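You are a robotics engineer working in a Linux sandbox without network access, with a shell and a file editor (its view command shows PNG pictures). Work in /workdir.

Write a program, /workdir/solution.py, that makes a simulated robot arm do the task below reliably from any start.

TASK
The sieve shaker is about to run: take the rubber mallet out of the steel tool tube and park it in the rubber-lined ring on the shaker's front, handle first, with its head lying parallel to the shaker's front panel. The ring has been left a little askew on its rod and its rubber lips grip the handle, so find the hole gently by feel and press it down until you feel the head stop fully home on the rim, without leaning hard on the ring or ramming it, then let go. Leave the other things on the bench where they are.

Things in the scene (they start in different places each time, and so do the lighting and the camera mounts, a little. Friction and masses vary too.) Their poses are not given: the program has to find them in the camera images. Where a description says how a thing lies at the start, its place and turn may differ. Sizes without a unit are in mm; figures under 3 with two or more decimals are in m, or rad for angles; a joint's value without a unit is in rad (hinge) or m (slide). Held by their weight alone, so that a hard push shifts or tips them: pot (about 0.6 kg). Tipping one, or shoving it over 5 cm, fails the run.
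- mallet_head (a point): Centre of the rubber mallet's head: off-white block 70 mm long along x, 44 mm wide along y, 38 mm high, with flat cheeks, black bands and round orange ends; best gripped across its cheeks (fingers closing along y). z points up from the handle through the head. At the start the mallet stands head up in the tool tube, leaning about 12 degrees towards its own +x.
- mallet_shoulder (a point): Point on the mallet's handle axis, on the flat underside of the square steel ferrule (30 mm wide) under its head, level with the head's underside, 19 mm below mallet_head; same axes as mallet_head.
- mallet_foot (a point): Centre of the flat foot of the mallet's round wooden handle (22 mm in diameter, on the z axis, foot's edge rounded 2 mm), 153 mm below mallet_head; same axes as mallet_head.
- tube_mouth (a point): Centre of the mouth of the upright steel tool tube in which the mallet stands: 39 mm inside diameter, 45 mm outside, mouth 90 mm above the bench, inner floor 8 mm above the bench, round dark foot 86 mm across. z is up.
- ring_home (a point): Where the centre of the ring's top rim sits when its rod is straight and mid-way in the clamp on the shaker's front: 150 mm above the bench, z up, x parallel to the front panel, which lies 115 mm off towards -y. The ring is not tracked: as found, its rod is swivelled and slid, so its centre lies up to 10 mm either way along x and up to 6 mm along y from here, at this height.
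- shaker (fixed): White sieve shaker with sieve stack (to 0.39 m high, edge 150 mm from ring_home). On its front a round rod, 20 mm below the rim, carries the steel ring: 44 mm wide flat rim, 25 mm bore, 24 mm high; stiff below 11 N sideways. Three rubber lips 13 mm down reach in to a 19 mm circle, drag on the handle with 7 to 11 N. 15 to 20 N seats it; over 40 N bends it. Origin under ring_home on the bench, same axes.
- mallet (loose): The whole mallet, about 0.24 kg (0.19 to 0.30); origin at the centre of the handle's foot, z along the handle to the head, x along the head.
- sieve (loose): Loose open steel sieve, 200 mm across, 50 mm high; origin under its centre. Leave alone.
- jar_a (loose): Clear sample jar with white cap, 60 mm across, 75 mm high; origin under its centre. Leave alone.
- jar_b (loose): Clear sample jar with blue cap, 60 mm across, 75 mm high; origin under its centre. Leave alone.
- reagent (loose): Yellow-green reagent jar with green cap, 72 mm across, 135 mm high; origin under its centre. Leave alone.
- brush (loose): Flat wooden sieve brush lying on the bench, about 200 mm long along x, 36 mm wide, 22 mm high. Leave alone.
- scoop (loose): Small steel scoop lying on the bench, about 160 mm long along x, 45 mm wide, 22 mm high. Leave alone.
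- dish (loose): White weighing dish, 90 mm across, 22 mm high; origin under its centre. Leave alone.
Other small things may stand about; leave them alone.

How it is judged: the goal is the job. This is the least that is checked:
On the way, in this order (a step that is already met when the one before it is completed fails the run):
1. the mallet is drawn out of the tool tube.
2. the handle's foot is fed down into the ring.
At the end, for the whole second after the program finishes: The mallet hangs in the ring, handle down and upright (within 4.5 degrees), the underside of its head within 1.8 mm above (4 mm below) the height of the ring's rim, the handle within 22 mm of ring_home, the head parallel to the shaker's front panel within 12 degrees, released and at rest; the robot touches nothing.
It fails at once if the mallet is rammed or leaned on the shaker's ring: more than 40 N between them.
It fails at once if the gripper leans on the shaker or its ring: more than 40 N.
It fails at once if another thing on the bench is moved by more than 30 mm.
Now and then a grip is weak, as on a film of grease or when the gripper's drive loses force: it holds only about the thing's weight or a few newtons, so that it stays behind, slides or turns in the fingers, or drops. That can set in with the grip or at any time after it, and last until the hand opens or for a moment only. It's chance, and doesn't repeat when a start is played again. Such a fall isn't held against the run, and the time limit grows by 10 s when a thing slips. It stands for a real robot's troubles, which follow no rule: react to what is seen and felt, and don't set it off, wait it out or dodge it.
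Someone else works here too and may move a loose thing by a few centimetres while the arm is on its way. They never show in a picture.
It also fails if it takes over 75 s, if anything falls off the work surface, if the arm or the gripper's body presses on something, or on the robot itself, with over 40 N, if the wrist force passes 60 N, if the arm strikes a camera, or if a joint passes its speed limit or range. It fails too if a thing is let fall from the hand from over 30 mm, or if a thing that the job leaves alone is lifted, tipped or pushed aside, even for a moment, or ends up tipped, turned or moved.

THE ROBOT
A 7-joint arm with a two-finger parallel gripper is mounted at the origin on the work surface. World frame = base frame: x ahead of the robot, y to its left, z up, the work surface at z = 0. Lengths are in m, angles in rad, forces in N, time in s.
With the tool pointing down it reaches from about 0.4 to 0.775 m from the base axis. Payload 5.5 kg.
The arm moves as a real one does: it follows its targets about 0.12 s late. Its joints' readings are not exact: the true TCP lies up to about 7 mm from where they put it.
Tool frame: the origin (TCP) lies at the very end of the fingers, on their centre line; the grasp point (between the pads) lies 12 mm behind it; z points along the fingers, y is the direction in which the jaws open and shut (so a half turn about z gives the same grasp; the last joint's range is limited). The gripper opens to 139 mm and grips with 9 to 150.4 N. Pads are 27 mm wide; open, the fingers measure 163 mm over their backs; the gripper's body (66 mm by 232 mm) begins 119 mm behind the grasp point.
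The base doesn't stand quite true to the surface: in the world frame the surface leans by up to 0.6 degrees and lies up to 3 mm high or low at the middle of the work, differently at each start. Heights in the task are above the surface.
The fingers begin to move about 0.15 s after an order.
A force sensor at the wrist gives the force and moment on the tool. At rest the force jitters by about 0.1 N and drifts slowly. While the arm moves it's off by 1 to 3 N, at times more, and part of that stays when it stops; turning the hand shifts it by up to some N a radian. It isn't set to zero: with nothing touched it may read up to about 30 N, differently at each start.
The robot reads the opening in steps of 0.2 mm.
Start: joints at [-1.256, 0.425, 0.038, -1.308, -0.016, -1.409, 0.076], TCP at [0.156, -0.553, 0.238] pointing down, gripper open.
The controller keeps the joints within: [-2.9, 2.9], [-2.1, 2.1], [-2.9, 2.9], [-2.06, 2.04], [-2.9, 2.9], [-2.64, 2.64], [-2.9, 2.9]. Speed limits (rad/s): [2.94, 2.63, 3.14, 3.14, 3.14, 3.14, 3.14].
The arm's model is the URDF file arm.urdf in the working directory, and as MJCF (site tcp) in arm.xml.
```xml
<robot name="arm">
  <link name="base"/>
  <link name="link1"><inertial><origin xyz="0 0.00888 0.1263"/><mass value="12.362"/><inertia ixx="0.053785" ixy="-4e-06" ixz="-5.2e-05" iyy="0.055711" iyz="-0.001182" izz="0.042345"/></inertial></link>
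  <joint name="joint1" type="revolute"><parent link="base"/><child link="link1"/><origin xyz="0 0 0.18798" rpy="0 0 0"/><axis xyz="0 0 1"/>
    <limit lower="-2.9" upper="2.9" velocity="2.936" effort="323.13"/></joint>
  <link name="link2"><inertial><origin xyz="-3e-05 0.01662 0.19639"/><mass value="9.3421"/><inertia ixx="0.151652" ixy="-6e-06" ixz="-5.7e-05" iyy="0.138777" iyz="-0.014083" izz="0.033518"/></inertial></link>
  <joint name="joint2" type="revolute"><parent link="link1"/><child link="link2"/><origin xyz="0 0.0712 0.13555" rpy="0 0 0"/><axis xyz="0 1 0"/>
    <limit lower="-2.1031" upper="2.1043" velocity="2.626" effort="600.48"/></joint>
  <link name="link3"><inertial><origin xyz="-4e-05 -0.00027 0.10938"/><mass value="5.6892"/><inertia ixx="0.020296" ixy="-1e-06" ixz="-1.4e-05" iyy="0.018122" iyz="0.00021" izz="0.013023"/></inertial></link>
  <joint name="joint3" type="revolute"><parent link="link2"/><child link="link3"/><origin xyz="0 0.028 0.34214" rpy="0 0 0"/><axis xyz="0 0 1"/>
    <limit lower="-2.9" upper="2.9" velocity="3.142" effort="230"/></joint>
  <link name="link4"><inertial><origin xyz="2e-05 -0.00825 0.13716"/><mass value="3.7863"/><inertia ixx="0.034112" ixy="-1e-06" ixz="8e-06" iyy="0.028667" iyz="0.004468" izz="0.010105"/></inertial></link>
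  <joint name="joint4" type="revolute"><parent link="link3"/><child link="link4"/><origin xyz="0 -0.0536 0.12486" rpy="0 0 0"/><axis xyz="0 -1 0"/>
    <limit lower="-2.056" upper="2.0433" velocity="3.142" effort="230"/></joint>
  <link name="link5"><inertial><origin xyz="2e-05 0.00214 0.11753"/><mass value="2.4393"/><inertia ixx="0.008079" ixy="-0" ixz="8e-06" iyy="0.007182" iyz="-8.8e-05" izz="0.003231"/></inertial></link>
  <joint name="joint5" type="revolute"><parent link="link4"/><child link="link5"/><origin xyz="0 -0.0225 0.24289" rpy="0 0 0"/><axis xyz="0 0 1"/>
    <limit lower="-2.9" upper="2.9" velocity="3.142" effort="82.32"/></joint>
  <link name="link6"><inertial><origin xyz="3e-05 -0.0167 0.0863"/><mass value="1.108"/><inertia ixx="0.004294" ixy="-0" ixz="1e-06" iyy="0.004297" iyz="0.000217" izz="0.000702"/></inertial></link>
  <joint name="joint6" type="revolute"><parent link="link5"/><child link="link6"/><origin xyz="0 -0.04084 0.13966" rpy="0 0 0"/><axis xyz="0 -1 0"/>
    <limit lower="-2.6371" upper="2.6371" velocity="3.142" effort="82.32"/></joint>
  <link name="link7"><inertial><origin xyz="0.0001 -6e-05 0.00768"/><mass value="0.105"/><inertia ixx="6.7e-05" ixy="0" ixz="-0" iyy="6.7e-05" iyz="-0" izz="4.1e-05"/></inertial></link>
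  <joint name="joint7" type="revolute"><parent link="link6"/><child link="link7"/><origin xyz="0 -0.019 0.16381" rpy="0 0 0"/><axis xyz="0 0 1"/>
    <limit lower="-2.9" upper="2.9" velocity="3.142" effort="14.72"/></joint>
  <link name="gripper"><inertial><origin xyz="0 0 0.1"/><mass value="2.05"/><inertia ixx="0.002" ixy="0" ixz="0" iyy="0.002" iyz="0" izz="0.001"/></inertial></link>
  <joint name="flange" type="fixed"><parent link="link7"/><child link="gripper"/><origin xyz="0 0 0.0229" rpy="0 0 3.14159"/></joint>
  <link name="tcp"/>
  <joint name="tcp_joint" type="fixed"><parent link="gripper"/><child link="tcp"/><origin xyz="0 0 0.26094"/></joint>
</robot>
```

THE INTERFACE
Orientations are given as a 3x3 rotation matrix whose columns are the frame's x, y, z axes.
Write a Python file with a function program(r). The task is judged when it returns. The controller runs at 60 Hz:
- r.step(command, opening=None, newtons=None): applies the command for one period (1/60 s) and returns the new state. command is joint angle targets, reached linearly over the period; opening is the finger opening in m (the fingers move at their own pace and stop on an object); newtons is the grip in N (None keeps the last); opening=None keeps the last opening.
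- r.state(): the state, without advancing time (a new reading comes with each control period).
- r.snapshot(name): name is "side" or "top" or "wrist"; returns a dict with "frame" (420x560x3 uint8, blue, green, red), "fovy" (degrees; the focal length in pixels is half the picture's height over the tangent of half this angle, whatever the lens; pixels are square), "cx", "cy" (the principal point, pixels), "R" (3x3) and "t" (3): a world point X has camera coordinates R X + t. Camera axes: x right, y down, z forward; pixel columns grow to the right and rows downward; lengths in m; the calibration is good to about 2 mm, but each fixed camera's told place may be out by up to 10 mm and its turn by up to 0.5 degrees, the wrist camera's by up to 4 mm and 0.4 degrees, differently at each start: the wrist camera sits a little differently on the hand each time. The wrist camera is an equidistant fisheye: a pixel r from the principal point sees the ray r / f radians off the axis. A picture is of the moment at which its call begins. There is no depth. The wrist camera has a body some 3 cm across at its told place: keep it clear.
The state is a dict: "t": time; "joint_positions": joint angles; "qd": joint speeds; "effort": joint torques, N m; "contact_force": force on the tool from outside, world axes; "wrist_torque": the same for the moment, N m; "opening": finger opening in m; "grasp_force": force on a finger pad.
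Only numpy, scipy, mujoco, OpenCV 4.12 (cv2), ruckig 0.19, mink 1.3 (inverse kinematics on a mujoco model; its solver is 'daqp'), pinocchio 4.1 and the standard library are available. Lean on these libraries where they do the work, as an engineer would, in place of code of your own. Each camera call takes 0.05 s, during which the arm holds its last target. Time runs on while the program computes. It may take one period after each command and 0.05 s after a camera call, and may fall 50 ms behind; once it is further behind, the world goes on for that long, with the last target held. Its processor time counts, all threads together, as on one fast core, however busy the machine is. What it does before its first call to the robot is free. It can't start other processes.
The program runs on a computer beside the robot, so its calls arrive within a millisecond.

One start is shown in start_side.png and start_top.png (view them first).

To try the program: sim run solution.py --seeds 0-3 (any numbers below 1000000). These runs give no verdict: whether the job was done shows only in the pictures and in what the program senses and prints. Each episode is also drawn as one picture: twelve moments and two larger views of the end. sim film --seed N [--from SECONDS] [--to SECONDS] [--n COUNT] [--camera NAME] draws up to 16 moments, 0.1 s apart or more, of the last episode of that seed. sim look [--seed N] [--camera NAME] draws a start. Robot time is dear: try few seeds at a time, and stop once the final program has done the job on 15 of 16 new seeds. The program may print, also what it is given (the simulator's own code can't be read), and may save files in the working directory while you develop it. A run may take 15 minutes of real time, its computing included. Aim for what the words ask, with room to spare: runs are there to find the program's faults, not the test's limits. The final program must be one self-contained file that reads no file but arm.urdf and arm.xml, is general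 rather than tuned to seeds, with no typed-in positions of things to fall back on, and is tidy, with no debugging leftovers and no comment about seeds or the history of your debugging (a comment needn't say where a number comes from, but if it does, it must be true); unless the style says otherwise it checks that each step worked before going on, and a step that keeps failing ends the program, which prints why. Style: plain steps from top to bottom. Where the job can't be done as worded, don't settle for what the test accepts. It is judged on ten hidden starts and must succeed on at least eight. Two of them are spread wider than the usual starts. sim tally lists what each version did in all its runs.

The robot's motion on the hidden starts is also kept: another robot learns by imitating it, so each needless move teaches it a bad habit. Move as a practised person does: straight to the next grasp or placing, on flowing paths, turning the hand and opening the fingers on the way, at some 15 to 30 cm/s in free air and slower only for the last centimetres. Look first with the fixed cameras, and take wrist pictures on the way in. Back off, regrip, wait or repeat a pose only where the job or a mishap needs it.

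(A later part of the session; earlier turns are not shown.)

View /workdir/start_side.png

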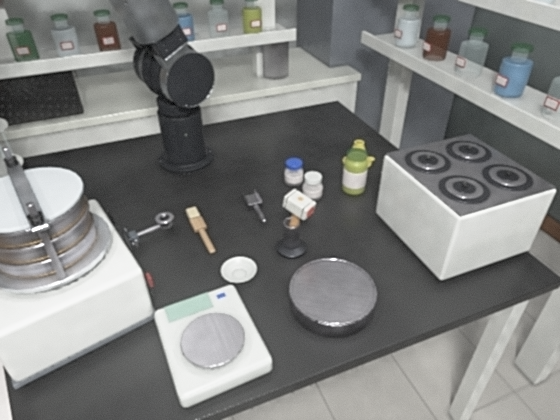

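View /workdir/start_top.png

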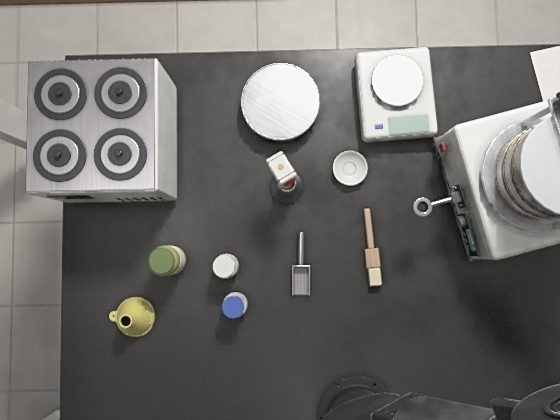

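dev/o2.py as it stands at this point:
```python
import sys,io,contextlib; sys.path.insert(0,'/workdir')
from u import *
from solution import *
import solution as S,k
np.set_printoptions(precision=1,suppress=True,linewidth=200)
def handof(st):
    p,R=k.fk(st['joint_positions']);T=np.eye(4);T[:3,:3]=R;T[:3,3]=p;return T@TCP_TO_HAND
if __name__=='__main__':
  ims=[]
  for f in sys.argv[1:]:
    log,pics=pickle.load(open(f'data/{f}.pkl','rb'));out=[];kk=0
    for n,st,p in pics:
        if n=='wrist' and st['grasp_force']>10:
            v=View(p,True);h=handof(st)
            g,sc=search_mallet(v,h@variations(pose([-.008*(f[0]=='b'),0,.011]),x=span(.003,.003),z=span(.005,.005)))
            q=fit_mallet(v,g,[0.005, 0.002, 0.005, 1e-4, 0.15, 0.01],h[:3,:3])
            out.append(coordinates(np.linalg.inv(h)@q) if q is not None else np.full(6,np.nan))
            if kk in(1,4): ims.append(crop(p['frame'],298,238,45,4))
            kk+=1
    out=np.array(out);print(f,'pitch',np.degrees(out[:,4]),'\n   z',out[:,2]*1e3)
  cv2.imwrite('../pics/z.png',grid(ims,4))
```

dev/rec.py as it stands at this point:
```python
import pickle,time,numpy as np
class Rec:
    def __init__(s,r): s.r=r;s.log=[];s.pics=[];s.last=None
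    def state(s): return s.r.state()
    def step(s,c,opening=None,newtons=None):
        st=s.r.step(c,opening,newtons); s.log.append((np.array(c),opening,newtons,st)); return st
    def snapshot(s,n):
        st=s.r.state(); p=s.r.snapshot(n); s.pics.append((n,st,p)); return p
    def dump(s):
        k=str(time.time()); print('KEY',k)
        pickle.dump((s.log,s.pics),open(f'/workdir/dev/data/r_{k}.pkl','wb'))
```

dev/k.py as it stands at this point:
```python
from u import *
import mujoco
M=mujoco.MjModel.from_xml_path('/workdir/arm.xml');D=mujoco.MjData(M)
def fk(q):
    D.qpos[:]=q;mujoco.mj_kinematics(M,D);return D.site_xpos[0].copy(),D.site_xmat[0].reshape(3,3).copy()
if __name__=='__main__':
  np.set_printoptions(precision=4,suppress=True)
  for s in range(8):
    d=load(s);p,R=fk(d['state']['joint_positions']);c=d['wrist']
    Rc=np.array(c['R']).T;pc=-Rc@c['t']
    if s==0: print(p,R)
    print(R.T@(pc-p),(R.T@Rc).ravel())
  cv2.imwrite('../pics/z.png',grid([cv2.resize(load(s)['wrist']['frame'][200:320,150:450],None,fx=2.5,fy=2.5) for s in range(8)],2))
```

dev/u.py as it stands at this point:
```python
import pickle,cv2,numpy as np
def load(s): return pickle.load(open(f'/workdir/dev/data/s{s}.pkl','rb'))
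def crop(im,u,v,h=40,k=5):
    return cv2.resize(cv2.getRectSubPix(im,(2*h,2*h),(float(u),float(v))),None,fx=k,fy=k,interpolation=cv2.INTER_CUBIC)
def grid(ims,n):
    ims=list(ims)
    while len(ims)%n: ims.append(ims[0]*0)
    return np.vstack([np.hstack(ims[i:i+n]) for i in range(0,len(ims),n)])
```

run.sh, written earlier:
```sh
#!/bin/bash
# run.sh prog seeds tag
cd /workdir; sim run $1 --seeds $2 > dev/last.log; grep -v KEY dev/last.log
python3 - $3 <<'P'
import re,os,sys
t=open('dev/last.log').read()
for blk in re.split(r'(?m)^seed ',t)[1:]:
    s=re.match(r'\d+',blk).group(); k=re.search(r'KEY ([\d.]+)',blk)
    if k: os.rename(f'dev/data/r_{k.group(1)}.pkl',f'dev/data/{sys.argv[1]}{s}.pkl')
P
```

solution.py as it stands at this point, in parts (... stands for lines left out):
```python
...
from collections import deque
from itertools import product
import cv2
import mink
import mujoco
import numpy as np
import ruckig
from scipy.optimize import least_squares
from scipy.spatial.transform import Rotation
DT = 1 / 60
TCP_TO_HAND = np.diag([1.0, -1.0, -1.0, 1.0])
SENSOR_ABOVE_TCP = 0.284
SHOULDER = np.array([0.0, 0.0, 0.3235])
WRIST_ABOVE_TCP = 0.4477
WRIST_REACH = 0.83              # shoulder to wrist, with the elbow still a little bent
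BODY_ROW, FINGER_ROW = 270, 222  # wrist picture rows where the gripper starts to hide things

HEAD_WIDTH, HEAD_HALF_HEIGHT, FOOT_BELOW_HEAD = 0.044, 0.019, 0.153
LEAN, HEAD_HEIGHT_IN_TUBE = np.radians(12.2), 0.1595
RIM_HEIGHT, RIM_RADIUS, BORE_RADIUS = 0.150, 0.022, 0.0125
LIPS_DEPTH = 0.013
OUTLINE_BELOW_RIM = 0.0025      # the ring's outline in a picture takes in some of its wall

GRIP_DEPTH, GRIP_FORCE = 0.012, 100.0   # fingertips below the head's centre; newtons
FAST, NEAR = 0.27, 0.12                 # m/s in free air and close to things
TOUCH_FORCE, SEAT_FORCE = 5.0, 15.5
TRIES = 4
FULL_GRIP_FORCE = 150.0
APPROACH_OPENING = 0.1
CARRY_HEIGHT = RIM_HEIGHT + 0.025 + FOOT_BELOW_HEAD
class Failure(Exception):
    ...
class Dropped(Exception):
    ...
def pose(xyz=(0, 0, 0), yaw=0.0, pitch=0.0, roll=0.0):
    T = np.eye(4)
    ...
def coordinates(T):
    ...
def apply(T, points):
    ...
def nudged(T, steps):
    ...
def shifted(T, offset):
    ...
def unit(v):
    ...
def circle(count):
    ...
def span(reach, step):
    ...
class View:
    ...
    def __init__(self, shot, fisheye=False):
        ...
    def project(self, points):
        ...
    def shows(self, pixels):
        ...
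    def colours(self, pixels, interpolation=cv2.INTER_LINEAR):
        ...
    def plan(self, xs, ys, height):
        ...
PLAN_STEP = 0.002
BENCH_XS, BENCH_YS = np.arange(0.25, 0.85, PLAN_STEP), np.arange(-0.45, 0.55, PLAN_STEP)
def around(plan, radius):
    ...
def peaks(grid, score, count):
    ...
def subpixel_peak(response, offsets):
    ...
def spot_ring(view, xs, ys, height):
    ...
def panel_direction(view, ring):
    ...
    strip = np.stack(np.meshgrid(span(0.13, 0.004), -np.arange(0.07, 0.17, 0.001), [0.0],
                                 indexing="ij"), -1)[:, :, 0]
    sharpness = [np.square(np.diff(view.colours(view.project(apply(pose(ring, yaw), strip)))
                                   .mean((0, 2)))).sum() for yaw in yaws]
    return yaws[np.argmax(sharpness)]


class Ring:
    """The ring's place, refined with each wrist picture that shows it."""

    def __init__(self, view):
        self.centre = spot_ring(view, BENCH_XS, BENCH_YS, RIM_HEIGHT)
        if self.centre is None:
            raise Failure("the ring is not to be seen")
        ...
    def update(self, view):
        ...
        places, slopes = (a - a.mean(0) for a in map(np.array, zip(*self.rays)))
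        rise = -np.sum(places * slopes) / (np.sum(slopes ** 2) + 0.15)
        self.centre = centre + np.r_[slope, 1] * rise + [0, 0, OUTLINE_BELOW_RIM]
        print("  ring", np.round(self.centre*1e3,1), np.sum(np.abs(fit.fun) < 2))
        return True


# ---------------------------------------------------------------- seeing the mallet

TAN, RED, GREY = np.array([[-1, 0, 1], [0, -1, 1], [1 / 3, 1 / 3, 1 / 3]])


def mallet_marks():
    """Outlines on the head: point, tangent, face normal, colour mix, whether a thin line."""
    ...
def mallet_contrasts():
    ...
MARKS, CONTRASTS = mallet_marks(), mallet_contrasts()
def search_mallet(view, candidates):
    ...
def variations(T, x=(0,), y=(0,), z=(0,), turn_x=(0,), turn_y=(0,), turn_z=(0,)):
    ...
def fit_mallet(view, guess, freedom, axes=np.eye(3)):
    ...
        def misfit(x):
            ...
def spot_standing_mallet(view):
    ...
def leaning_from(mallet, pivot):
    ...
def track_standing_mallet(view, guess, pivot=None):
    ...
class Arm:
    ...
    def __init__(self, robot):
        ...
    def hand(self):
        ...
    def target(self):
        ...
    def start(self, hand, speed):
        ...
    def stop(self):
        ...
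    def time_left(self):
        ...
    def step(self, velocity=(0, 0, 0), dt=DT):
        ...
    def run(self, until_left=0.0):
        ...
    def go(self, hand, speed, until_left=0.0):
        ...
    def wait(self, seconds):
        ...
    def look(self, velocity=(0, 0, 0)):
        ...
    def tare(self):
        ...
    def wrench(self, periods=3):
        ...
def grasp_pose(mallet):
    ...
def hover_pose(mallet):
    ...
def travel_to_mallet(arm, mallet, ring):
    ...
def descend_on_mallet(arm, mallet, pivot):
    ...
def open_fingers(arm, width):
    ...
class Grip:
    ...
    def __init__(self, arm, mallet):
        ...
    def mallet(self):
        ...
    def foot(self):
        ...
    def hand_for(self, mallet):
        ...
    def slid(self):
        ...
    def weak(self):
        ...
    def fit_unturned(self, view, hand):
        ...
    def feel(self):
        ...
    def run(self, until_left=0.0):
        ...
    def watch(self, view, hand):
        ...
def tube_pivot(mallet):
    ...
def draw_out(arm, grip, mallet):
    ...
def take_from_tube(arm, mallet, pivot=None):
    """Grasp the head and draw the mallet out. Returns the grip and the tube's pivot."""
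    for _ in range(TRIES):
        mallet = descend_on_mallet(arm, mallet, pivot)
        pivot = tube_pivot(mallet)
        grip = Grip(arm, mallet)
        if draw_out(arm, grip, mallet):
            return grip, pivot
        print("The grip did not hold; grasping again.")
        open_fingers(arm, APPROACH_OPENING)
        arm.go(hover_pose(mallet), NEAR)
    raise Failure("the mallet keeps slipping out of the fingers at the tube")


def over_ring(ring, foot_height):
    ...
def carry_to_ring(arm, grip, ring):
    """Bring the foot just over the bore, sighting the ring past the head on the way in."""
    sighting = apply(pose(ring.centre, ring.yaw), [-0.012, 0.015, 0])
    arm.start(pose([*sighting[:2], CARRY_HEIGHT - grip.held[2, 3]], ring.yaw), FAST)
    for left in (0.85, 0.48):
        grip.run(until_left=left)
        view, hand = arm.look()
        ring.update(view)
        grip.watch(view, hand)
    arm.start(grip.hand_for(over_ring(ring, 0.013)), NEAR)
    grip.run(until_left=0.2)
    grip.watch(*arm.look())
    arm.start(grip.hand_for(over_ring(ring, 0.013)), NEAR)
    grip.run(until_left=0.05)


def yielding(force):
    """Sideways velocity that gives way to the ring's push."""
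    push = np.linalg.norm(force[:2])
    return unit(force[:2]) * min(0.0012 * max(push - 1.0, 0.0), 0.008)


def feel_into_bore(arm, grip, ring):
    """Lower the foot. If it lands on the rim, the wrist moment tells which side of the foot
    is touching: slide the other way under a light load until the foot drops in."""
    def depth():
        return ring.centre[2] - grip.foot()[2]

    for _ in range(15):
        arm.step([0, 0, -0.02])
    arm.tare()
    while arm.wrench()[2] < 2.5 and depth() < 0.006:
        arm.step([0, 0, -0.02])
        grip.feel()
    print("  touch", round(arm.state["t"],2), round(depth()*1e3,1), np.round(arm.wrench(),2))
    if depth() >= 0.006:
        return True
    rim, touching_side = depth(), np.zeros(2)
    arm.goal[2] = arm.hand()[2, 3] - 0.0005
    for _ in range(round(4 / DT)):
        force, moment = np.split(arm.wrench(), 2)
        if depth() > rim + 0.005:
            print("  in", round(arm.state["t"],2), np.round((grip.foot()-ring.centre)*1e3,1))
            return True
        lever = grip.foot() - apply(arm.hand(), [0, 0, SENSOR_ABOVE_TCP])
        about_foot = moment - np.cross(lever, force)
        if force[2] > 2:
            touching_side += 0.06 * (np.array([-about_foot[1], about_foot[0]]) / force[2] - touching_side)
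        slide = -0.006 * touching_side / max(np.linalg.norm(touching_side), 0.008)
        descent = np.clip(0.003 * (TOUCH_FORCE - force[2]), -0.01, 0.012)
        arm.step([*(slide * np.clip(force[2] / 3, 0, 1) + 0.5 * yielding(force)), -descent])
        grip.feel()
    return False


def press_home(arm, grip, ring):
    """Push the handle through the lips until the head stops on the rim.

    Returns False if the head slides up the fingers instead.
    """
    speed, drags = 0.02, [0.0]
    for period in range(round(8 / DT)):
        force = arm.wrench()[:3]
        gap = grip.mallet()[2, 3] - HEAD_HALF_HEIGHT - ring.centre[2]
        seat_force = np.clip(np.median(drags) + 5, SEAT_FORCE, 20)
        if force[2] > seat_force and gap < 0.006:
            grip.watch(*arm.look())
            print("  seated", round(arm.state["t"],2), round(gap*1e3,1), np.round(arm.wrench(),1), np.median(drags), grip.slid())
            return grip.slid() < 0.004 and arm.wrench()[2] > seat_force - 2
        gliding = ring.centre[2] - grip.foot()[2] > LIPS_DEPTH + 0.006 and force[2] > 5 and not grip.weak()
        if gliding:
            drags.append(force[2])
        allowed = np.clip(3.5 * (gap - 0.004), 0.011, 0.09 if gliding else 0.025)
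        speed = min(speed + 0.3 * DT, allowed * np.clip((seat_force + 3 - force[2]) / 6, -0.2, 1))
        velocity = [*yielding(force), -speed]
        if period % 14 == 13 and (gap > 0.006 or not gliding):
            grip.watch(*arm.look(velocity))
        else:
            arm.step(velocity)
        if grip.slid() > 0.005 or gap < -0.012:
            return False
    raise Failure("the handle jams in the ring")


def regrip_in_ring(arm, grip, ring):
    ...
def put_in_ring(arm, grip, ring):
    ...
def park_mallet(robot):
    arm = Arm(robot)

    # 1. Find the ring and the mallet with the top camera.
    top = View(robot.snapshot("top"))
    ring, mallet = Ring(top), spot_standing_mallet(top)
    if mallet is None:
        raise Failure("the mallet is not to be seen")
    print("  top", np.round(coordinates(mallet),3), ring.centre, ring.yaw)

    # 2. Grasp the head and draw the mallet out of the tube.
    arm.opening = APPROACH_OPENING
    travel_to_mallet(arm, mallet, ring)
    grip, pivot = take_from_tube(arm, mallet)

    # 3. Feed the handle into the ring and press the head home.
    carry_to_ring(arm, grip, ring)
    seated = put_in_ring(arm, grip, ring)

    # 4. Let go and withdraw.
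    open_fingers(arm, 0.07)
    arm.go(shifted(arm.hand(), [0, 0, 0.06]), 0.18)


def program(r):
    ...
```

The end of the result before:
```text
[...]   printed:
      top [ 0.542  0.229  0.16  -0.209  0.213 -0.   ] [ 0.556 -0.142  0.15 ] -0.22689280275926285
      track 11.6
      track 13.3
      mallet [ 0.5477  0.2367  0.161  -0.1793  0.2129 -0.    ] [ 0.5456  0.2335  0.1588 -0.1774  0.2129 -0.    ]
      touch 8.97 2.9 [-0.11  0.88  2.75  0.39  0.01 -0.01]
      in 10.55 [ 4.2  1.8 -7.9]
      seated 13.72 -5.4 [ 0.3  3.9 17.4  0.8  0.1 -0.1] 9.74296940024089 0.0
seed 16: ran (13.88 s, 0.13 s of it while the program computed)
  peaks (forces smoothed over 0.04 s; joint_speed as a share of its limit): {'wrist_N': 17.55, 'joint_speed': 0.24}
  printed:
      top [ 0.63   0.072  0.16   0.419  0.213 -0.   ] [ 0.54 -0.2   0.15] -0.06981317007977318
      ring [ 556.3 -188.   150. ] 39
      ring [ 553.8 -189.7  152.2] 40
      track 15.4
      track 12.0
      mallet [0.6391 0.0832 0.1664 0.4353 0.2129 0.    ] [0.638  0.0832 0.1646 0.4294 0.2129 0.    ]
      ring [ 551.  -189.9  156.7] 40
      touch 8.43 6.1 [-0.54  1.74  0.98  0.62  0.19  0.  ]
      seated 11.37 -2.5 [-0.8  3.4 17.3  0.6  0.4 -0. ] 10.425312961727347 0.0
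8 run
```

```bash
cd /workdir/dev; cat > o3.py <<'E'
from o2 import *
ims=[]
for f in sys.argv[1:]:
    log,pics=pickle.load(open(f'data/{f}.pkl','rb'))
    r=Ring(View(pics[0][2]));W=[p for n,s,p in pics if n=='wrist']
    for i in (0,1,7,8):
        v=View(W[i],True);r.update(v);ims.append(crop(W[i]['frame'],*v.project(r.centre),32,6))
cv2.imwrite('../pics/z.png',grid(ims,4))
E
python3 o3.py d11 d15 d16 d14 d10
```

View /workdir/pics/z.png

```text
  ring [ 561.5 -198.5  150. ] 26
  ring [ 561.2 -197.7  149.7] 24
  ring [ 559.8 -199.4  153. ] 27
  ring [ 560.2 -201.2  153.4] 24
  ring [ 556.3 -188.   150. ] 39
  ring [ 553.8 -189.7  152.2] 40
  ring [ 551.  -189.9  156.7] 40
  ring [ 585.5 -201.9  150. ] 40
  ring [ 584.2 -202.9  151.2] 26
  ring [ 581.8 -201.8  152.7] 39
  ring [ 581.7 -201.7  153.3] 38
  ring [ 588.5 -214.5  150. ] 40
  ring [ 587.2 -214.1  150.1] 27
  ring [ 584.6 -212.5  150.8] 39
  ring [ 585.2 -213.   151.4] 40
```

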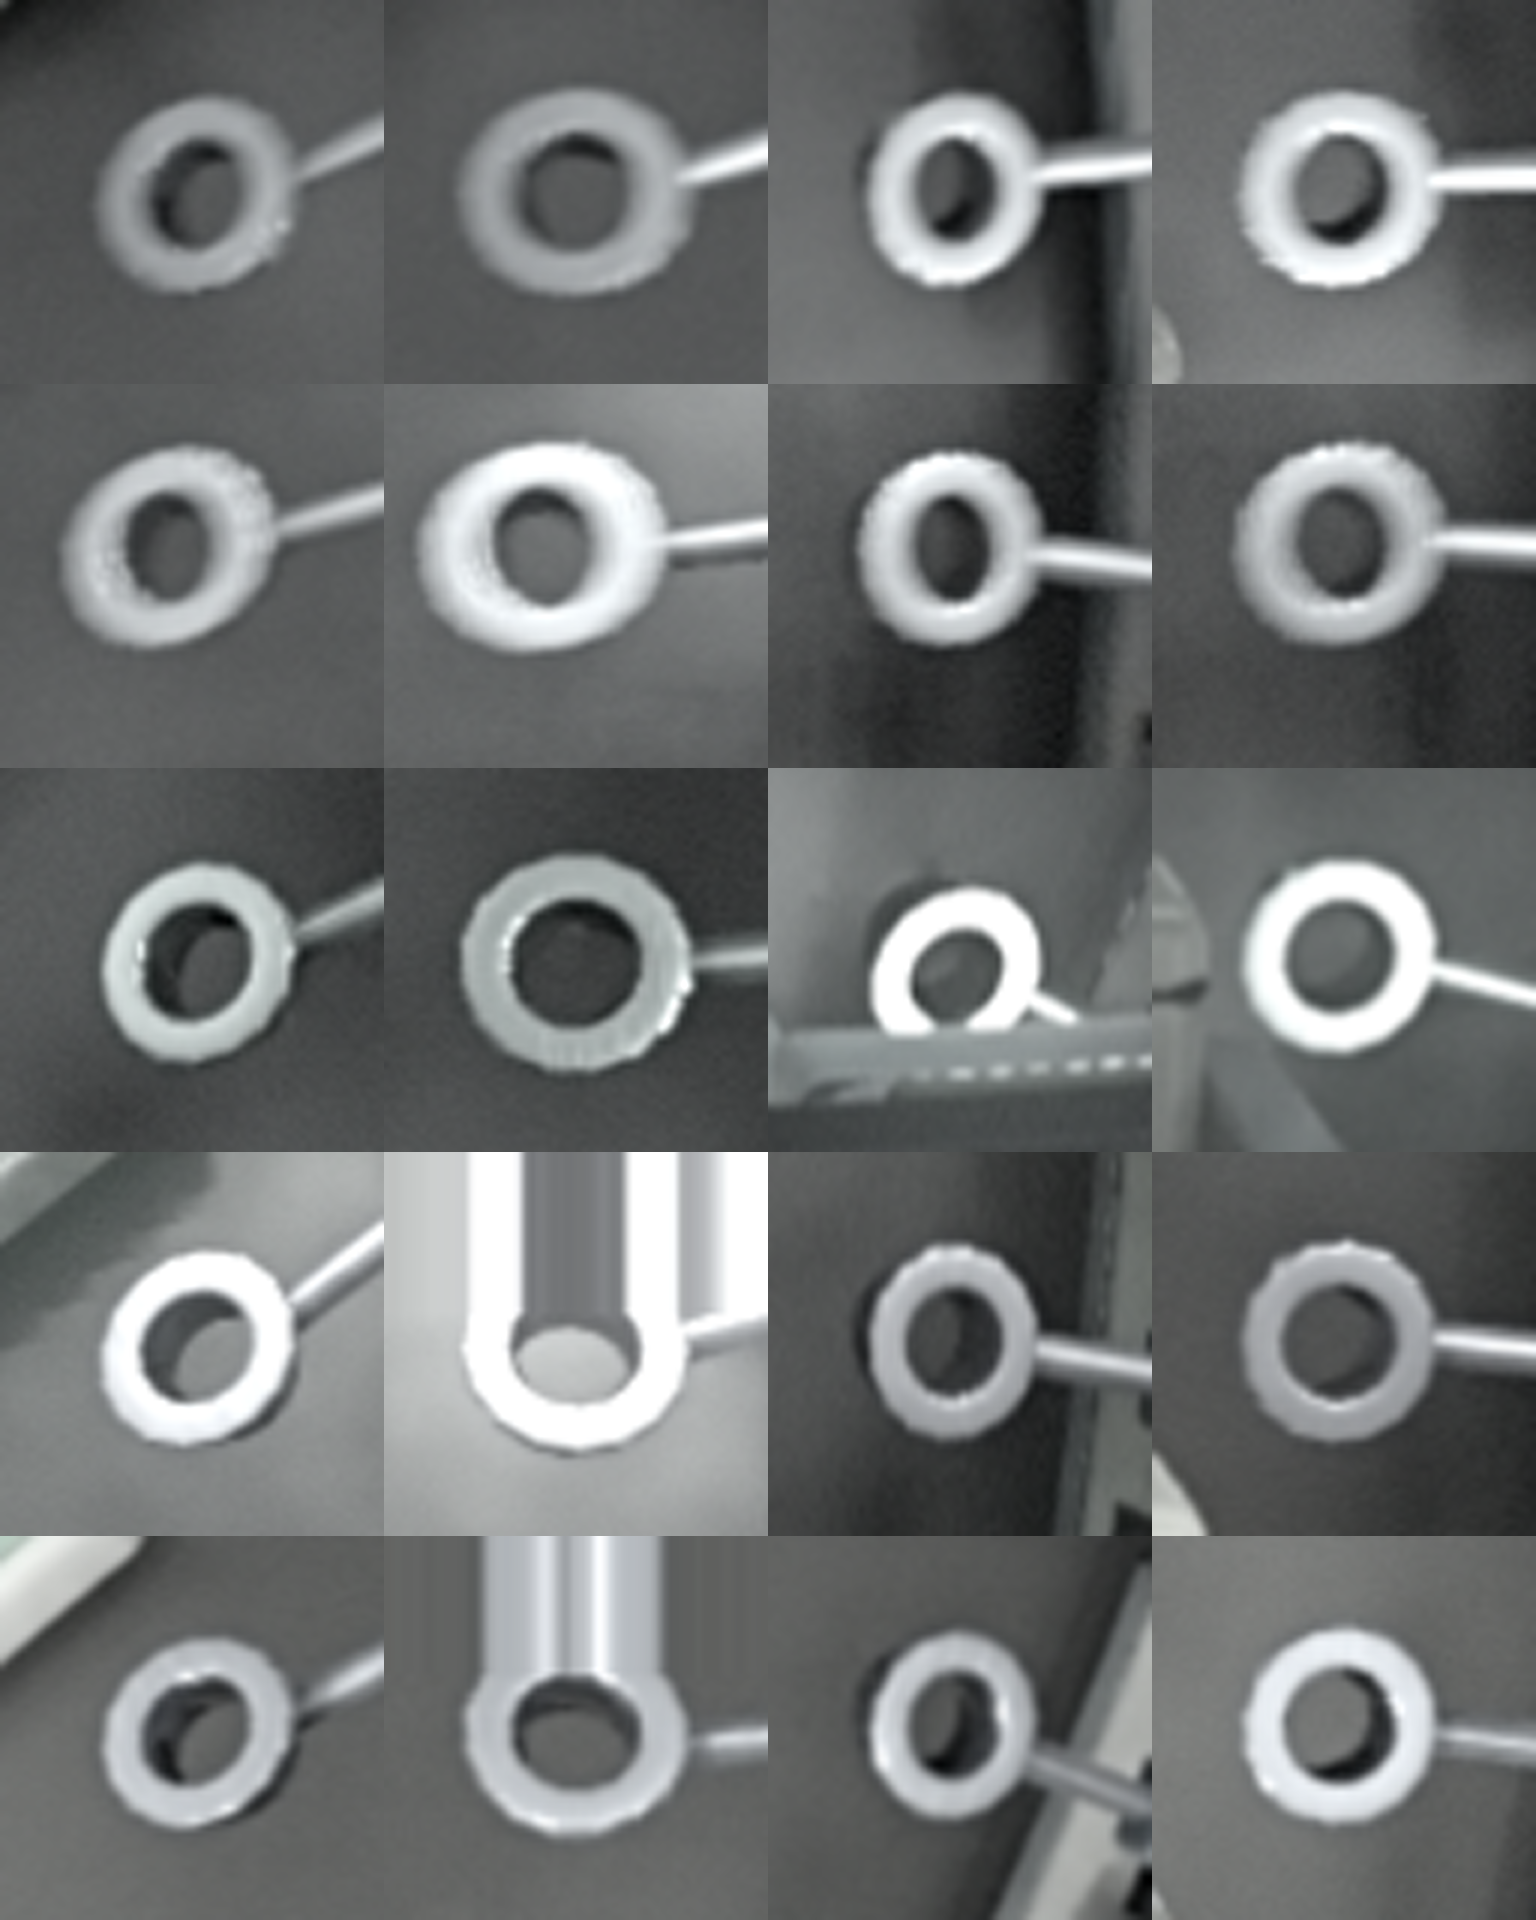

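```bash
cd /workdir; python3 - <<'E'
s=open('solution.py').read()
a=s.index("class Ring:");b=s.index("# ---------------------------------------------------------------- seeing the mallet")
s=s[:a]+'''def sight_ring(view, ring):
    """The ring's pose from a wrist picture that shows all of it, or None."""
    if view.project(ring[:3, 3])[1] > FINGER_ROW:
        return None
    window = span(0.054, PLAN_STEP)
    centre = spot_ring(view, ring[0, 3] + window, ring[1, 3] + window, ring[2, 3])
    if centre is None:
        return None
    return fit_ring(view, shifted(ring, centre - ring[:3, 3]), circle(40))


def fit_ring(view, ring, spokes):
    """Centre the ring on the rim's outer edge as seen along the given directions, or None."""
    radii = RIM_RADIUS + span(0.0054, 0.0002)
    for _ in range(2):
        grey = view.colours(view.project(ring[:3, 3] + spokes[:, None] * radii[:, None]),
                            cv2.INTER_CUBIC).mean(2)
        edge, contrast = subpixel_peak(np.abs(grey[:, 8:] - grey[:, :-8]), radii[4:-4])
        use = contrast > 4
        if use.sum() < 0.6 * len(spokes):
            return None
        fit = least_squares(lambda p: np.r_[(spokes[use, :2] @ p[:2] + p[2] - edge[use]) / 6e-4,
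                                            (p[2] - RIM_RADIUS) / 1e-4],
                            [0, 0, RIM_RADIUS], loss="soft_l1", x_scale=1e-3, max_nfev=10)
        ring = shifted(ring, [*fit.x[:2], 0])
    print("  ringfit", np.round(ring[:3,3]*1e3,1), round(fit.x[2]*1e3,1), np.sum(np.abs(fit.fun[:-1]) < 2.5), len(spokes))
    return ring if np.sum(np.abs(fit.fun[:-1]) < 2.5) >= 0.6 * len(spokes) else None


def refine_ring(view, ring, mallet):
    """The ring's pose from the part of its rim that shows past the held mallet's head, or None."""
    head = np.array(list(product((-0.036, 0.036), (-0.022, 0.022), (-0.017, 0.019))))
    head_row = view.project(apply(mallet, head))[:, 1].min()
    spokes = circle(72)
    clear = view.project(ring[:3, 3] + RIM_RADIUS * spokes)[:, 1] < min(head_row - 2, FINGER_ROW)
    return fit_ring(view, ring, spokes[clear]) if clear.sum() >= 16 else None


'''+s[b:]
open('solution.py','w').write(s)
E
cd dev; cat > o4.py <<'E'
from o2 import *
import re
for f in sys.argv[1:]:
    log,pics=pickle.load(open(f'data/{f}.pkl','rb'))
    top=View(pics[0][2]);c=spot_ring(top,BENCH_XS,BENCH_YS,.15);ring=pose(c,panel_direction(top,c));m=spot_standing_mallet(top)
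    W=[(View(p,True),handof(s),s) for n,s,p in pics if n=='wrist']
    buf=io.StringIO()
    with contextlib.redirect_stdout(buf):
        for i in (2,3): m=track_standing_mallet(W[i][0],m)
        v,h,_=W[4];x,_,z,_,pitch,_=coordinates(np.linalg.inv(h)@m)
        held=np.linalg.inv(h)@fit_mallet(v,h@pose([x,0,z],pitch=pitch),[0.003, 0.003, 0.002, 1e-4, 1e-4, 0.01],h[:3,:3])
        fp=[np.degrees(coordinates(np.linalg.inv(h)@fit_mallet(v,h@held,[0.005, 0.001, 0.01, 1e-4, 0.15, 0.01],h[:3,:3]))[4]-pitch) for v,h,_ in W[4:10]]
        ring[2,3]=m[2,3]-.0095
        r1=sight_ring(W[8][0],ring);r2=refine_ring(W[9][0],r1,W[9][1]@held)
    foot=np.array([apply(handof(l[3])@held,[0,0,-.153]) for l in log]);F=np.array([l[3]['contact_force'] for l in log]);T=np.array([l[3]['t'] for l in log])
    d=ring[2,3]-foot[:,2];z=(T>W[9][2]['t']+.4)&(d<-.002)&(d>-.009)&(T<W[9][2]['t']+1.5);g=(T>8)&(d>.05)&(d<.09)&(T<T[-1]-1.3)
    fl=F[g].mean(0)-F[z].mean(0);tr=foot[g].mean(0)
    print(f,'F',fl,'e1',(tr-r1[:3,3])[:2]*1e3,'e2',None if r2 is None else (tr-r2[:3,3])[:2]*1e3,'pitch',np.mean(fp).round(1),re.findall(r'\] (.*)',buf.getvalue()),round(np.abs(W[9][2]['qd']).max(),2))
E
python3 o4.py d9 d10 d11 d12 d13 d14 d15 d16
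```

```text
d9 F [-1.1  0.7 12.4] e1 [ 0.5 -0.6] e2 [ 1.3 -1.6] pitch -0.0 ['21.6 40 40', '22.0 34 34'] 0.18
d10 F [-1.8  0.1  9.1] e1 [ 0.4 -0.5] e2 [1.1 0.1] pitch -0.6 ['21.2 40 40', '21.9 33 34'] 0.16
d11 F [-0.8  0.8  8.6] e1 [0.6 0.9] e2 [ 0.3 -0.1] pitch -0.1 ['22.2 35 40', '21.9 34 35'] 0.16
d12 F [-0.8  0.3 11.5] e1 [-0.4 -1.1] e2 [-0.1 -0.5] pitch -0.9 ['21.8 40 40', '22.0 34 34'] 0.23
d13 F [-0.4  0.2 10.2] e1 [-0.5 -2.3] e2 [ 0.2 -1.7] pitch -0.4 ['21.6 40 40', '22.0 32 32'] 0.21
d14 F [-0.1 -0.2 11.5] e1 [-2.2 -0.6] e2 [-1.4 -0.7] pitch -1.3 ['21.7 40 40', '22.0 34 35'] 0.24
d15 F [ 0.3  0.3 11.1] e1 [-1.7  2.8] e2 [-2.1  1.7] pitch -0.4 ['22.4 33 40', '21.6 40 42'] 0.16
Traceback (most recent call last):
  File "/workdir/dev/o4.py", line 14, in <module>
    r1=sight_ring(W[8][0],ring);r2=refine_ring(W[9][0],r1,W[9][1]@held)
                                   ~~~~~~~~~~~^^^^^^^^^^^^^^^^^^^^^^^^^
  File "/workdir/solution.py", line 214, in refine_ring
    clear = view.project(ring[:3, 3] + RIM_RADIUS * spokes)[:, 1] < min(head_row - 2, FINGER_ROW)
                         ~~~~^^^^^^^
TypeError: 'NoneType' object is not subscriptable
```

```bash
cd /workdir; python3 - <<'E'
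import re
s=open('solution.py').read()
s=s.replace("OUTLINE_BELOW_RIM = 0.0025      # the ring's outline in a picture takes in some of its wall\n","")
s=re.sub(r"OUTLINE_BELOW_RIM = .*\n","",s)
a=s.index("def sight_ring");b=s.index("# ---------------------------------------------------------------- seeing the mallet")
s=s[:a]+'''def fit_rim(view, centre, spokes):
    """The ring's centre from the rim's outer edge along the given directions, or None."""
    radii = RIM_RADIUS + span(0.0054, 0.0002)
    for _ in range(2):
        grey = view.colours(view.project(centre + spokes[:, None] * radii[:, None]), cv2.INTER_CUBIC).mean(2)
        edge, contrast = subpixel_peak(np.abs(grey[:, 8:] - grey[:, :-8]), radii[4:-4])
        use = contrast > 4
        fit = least_squares(lambda p: np.r_[(spokes[use, :2] @ p[:2] + p[2] - edge[use]) / 6e-4,
                                            (p[2] - RIM_RADIUS) / 1e-4],
                            [0, 0, RIM_RADIUS], loss="soft_l1", x_scale=1e-3, max_nfev=10)
        centre = centre + [*fit.x[:2], 0]
    print("  rim", np.round(centre*1e3,1), round(fit.x[2]*1e3,1), np.sum(np.abs(fit.fun[:-1]) < 2.5), len(spokes))
    return centre if np.sum(np.abs(fit.fun[:-1]) < 2.5) >= 0.7 * len(spokes) else None


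class Ring:
    """The centre of the ring's rim and the shaker's yaw, as last seen."""

    def __init__(self, top_view):
        self.centre = spot_ring(top_view, BENCH_XS, BENCH_YS, RIM_HEIGHT)
        if self.centre is None:
            raise Failure("the ring is not to be seen")
        self.yaw = panel_direction(top_view, self.centre)

    def sight(self, view):
        """Update from a wrist picture, if it shows the whole ring."""
        if not view.shows(view.project(self.centre + RIM_RADIUS * circle(8))).all():
            return
        x, y, z = self.centre
        window = span(0.054, PLAN_STEP)
        centre = spot_ring(view, x + window, y + window, z)
        centre = None if centre is None else fit_rim(view, centre, circle(40))
        if centre is not None:
            self.centre = centre

    def refine(self, view, mallet):
        """Update from the part of the rim that shows past the head of the held mallet."""
        head = np.array(list(product((-0.036, 0.036), (-0.022, 0.022), (-0.017, 0.019))))
        head_row = view.project(apply(mallet, head))[:, 1].min()
        spokes = circle(72)
        clear = view.project(self.centre + RIM_RADIUS * spokes)[:, 1] < min(head_row - 2, FINGER_ROW)
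        centre = fit_rim(view, self.centre, spokes[clear]) if clear.sum() >= 20 else None
        if centre is not None:
            self.centre = centre


'''+s[b:]
s=s.replace('''    for _ in range(2):
        arm.wait(0.35)
        ring.update(arm.look()[0])
''','''    arm.wait(0.4)
    ring.sight(arm.look()[0])
''').replace("        ring.update(view)\n","        ring.sight(view)\n")
s=s.replace('''    grip.run(until_left=0.2)
    grip.watch(*arm.look())
''','''    grip.run(until_left=0.12)
    view, hand = arm.look()
    grip.watch(view, hand)
    ring.refine(view, hand @ grip.held)
''').replace("    grip.run(until_left=0.05)\n","    grip.run(until_left=0.15)\n")
a=s.index("def feel_into_bore");b=s.index("def press_home")
s=s[:a]+'''def feel_into_bore(arm, grip, ring):
    """Lower the foot into the bore and through the lips. Returns False if it finds no way in.

    If the foot lands on the rim, the wrist moment tells which side of it is touching: it slides
    the other way under a light load until it drops in. More load is allowed only further down,
    where the lips are.
    """
    for _ in range(15):
        arm.step([0, 0, -0.02])
    arm.tare()
    touching_side, contact_time = np.zeros(2), 0.0
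    while contact_time < 4:
        force, moment = np.split(arm.wrench(), 2)
        depth = ring.centre[2] - grip.foot()[2]
        if depth > LIPS_DEPTH + 0.004:
            print("  in", round(arm.state["t"],2), round(contact_time,2), np.round((grip.foot()-ring.centre)*1e3,1), np.round(force,1))
            return True
        if force[2] > 2.5:
            if contact_time == 0:
                print("  touch", round(arm.state["t"],2), round(depth*1e3,1), np.round(arm.wrench(),2))
            if contact_time == 0 and depth < 0.007:
                arm.goal[2] = arm.hand()[2, 3] - 0.0005
            contact_time += DT
            lever = grip.foot() - apply(arm.hand(), [0, 0, SENSOR_ABOVE_TCP])
            about_foot = moment - np.cross(lever, force)
            touching_side += 0.06 * (np.array([-about_foot[1], about_foot[0]]) / force[2] - touching_side)
        slide = -0.007 * touching_side / max(np.linalg.norm(touching_side), 0.01) * np.clip(force[2] / 3, 0, 1)
        load = min(TOUCH_FORCE + 2000 * max(depth - 0.007, 0) + 3 * max(contact_time - 2, 0), 16)
        descent = np.clip(0.004 * (load - force[2]), -0.01, 0.022)
        arm.step([*(slide + yielding(force)), -descent])
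        grip.feel()
    return False


'''+s[b:]
s=s.replace('''    grip, pivot = take_from_tube(arm, mallet)
''','''    grip, mallet = take_from_tube(arm, mallet)
    ring.centre[2] = mallet[2, 3] - HEAD_HEIGHT_IN_TUBE + RIM_HEIGHT
''').replace("return grip, pivot","return grip, mallet")
open('solution.py','w').write(s)
E
cat > dev/w.py <<'E'
import sys,json; sys.path.insert(0,'/workdir/dev')
import numpy as np
from rec import Rec
import k
G={}
src=open('/workdir/solution.py').read()
C=json.load(open('/workdir/dev/inject.json'))
for a,b in C.get('patch',[]):
    assert a in src,a
    src=src.replace(a,b)
exec(compile(src,'solution.py','exec'),G)
class Inj(Rec):
    t0=None
    def step(s,c,opening=None,newtons=None):
        st=s.r.state();p=k.fk(st['joint_positions'])[0]
        if 'drop' in C:
            if s.t0 is None and st['grasp_force']>50 and eval(C['drop']): s.t0=st['t'];print('INJECT',st['t'],p)
            if s.t0 is not None and st['t']<s.t0+C.get('dur',.15): opening=0.047
        return Rec.step(s,c,opening,newtons)
def program(r):
    r=Inj(r)
    try: G['program'](r)
    finally:
        for i in range(C.get('wait',0)): r.step(r.log[-1][0])
        for n in ("top","side","wrist"): r.snapshot(n)
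        r.dump()
E
echo '{"drop":"p[2]>0.3 and p[1]<0.06","wait":90}' > dev/inject.json; dev/run.sh dev/w.py 0-5 e | grep -v -e drawn -e track -e mallet\ \\[ -e rim; cd dev; python3 - <<'E'
from u import *
ims=[]
for s in range(6):
    log,pics=pickle.load(open(f'data/e{s}.pkl','rb'));ims+=[p[2]['frame'] for p in pics[-3:]]
cv2.imwrite('../pics/z.png',grid(ims,3))
E
```

View /workdir/pics/z.png

```text
seed 0: ran (10.68 s, 0.12 s of it while the program computed)
  peaks (forces smoothed over 0.04 s; joint_speed as a share of its limit): {'wrist_N': 4.8, 'joint_speed': 0.24}
  printed:
      top [0.498 0.287 0.16  0.314 0.213 0.   ] [ 0.554 -0.21   0.15 ] -0.2792526803190927
    INJECT 7.35 [0.50497608 0.05968509 0.31584353]
      WEAK 7.52
      MOVED 7.7 False 10.664193535163658 0.0
    Stopped: the mallet has left the fingers
seed 1: ran (9.58 s, 0.13 s of it while the program computed)
  peaks (forces smoothed over 0.04 s; joint_speed as a share of its limit): {'wrist_N': 4.49, 'joint_speed': 0.26}
  printed:
      top [ 0.466  0.123  0.16  -0.314  0.213  0.   ] [ 0.534 -0.166  0.15 ] -0.17453292519943295
    INJECT 6.25 [0.47434174 0.05692619 0.31880431]
      WEAK 6.42
    Stopped: the mallet has left the fingers
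seed 2: ran (10.31 s, 0.12 s of it while the program computed)
  peaks (forces smoothed over 0.04 s; joint_speed as a share of its limit): {'wrist_N': 5.03, 'joint_speed': 0.28}
  printed:
      top [ 0.461  0.218  0.16  -0.524  0.213  0.   ] [ 0.508 -0.202  0.15 ] -0.24434609527920614
    INJECT 6.9583 [0.45780564 0.05777358 0.31618155]
      WEAK 7.12
      MOVED 7.29 [ -1.7  -1.9 -41.7   7.   48.2   0.5] 15.15354006393524 0.0
    Stopped: the mallet has left the fingers
seed 3: ran (9.96 s, 0.11 s of it while the program computed)
  peaks (forces smoothed over 0.04 s; joint_speed as a share of its limit): {'wrist_N': 5.24, 'joint_speed': 0.21}
  printed:
      top [0.58  0.157 0.16  0.209 0.213 0.   ] [ 0.558 -0.156  0.15 ] 0.19198621771937624
    INJECT 6.625 [0.55482438 0.05665028 0.31452317]
      WEAK 6.79
    Stopped: the mallet has left the fingers
seed 4: ran (10.13 s, 0.08 s of it while the program computed)
  peaks (forces smoothed over 0.04 s; joint_speed as a share of its limit): {'wrist_N': 4.85, 'joint_speed': 0.22}
  printed:
      top [ 0.53   0.192  0.16  -0.419  0.213  0.   ] [ 0.57  -0.184  0.15 ] -0.20943951023931956
    INJECT 6.8 [0.54096188 0.05919936 0.31622181]
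      WEAK 6.97
      MOVED 7.07 [-0.6 -0.9  3.5  1.3 13.6  0.1] 15.10594004714963 0.0
    Stopped: the mallet has left the fingers
seed 5: ran (9.77 s, 0.08 s of it while the program computed)
  peaks (forces smoothed over 0.04 s; joint_speed as a share of its limit): {'wrist_N': 5.02, 'joint_speed': 0.22}
  printed:
      top [ 0.602  0.119  0.16  -0.209  0.213 -0.   ] [ 0.516 -0.182  0.15 ] -0.22689280275926285
    INJECT 6.4333 [0.57237424 0.05776638 0.31460875]
      WEAK 6.6
      MOVED 6.72 [ -0.4  -2.1  -5.1   3.7 -17.1   0.4] 15.577539880761115 0.0
    Stopped: the mallet has left the fingers
6 run
```

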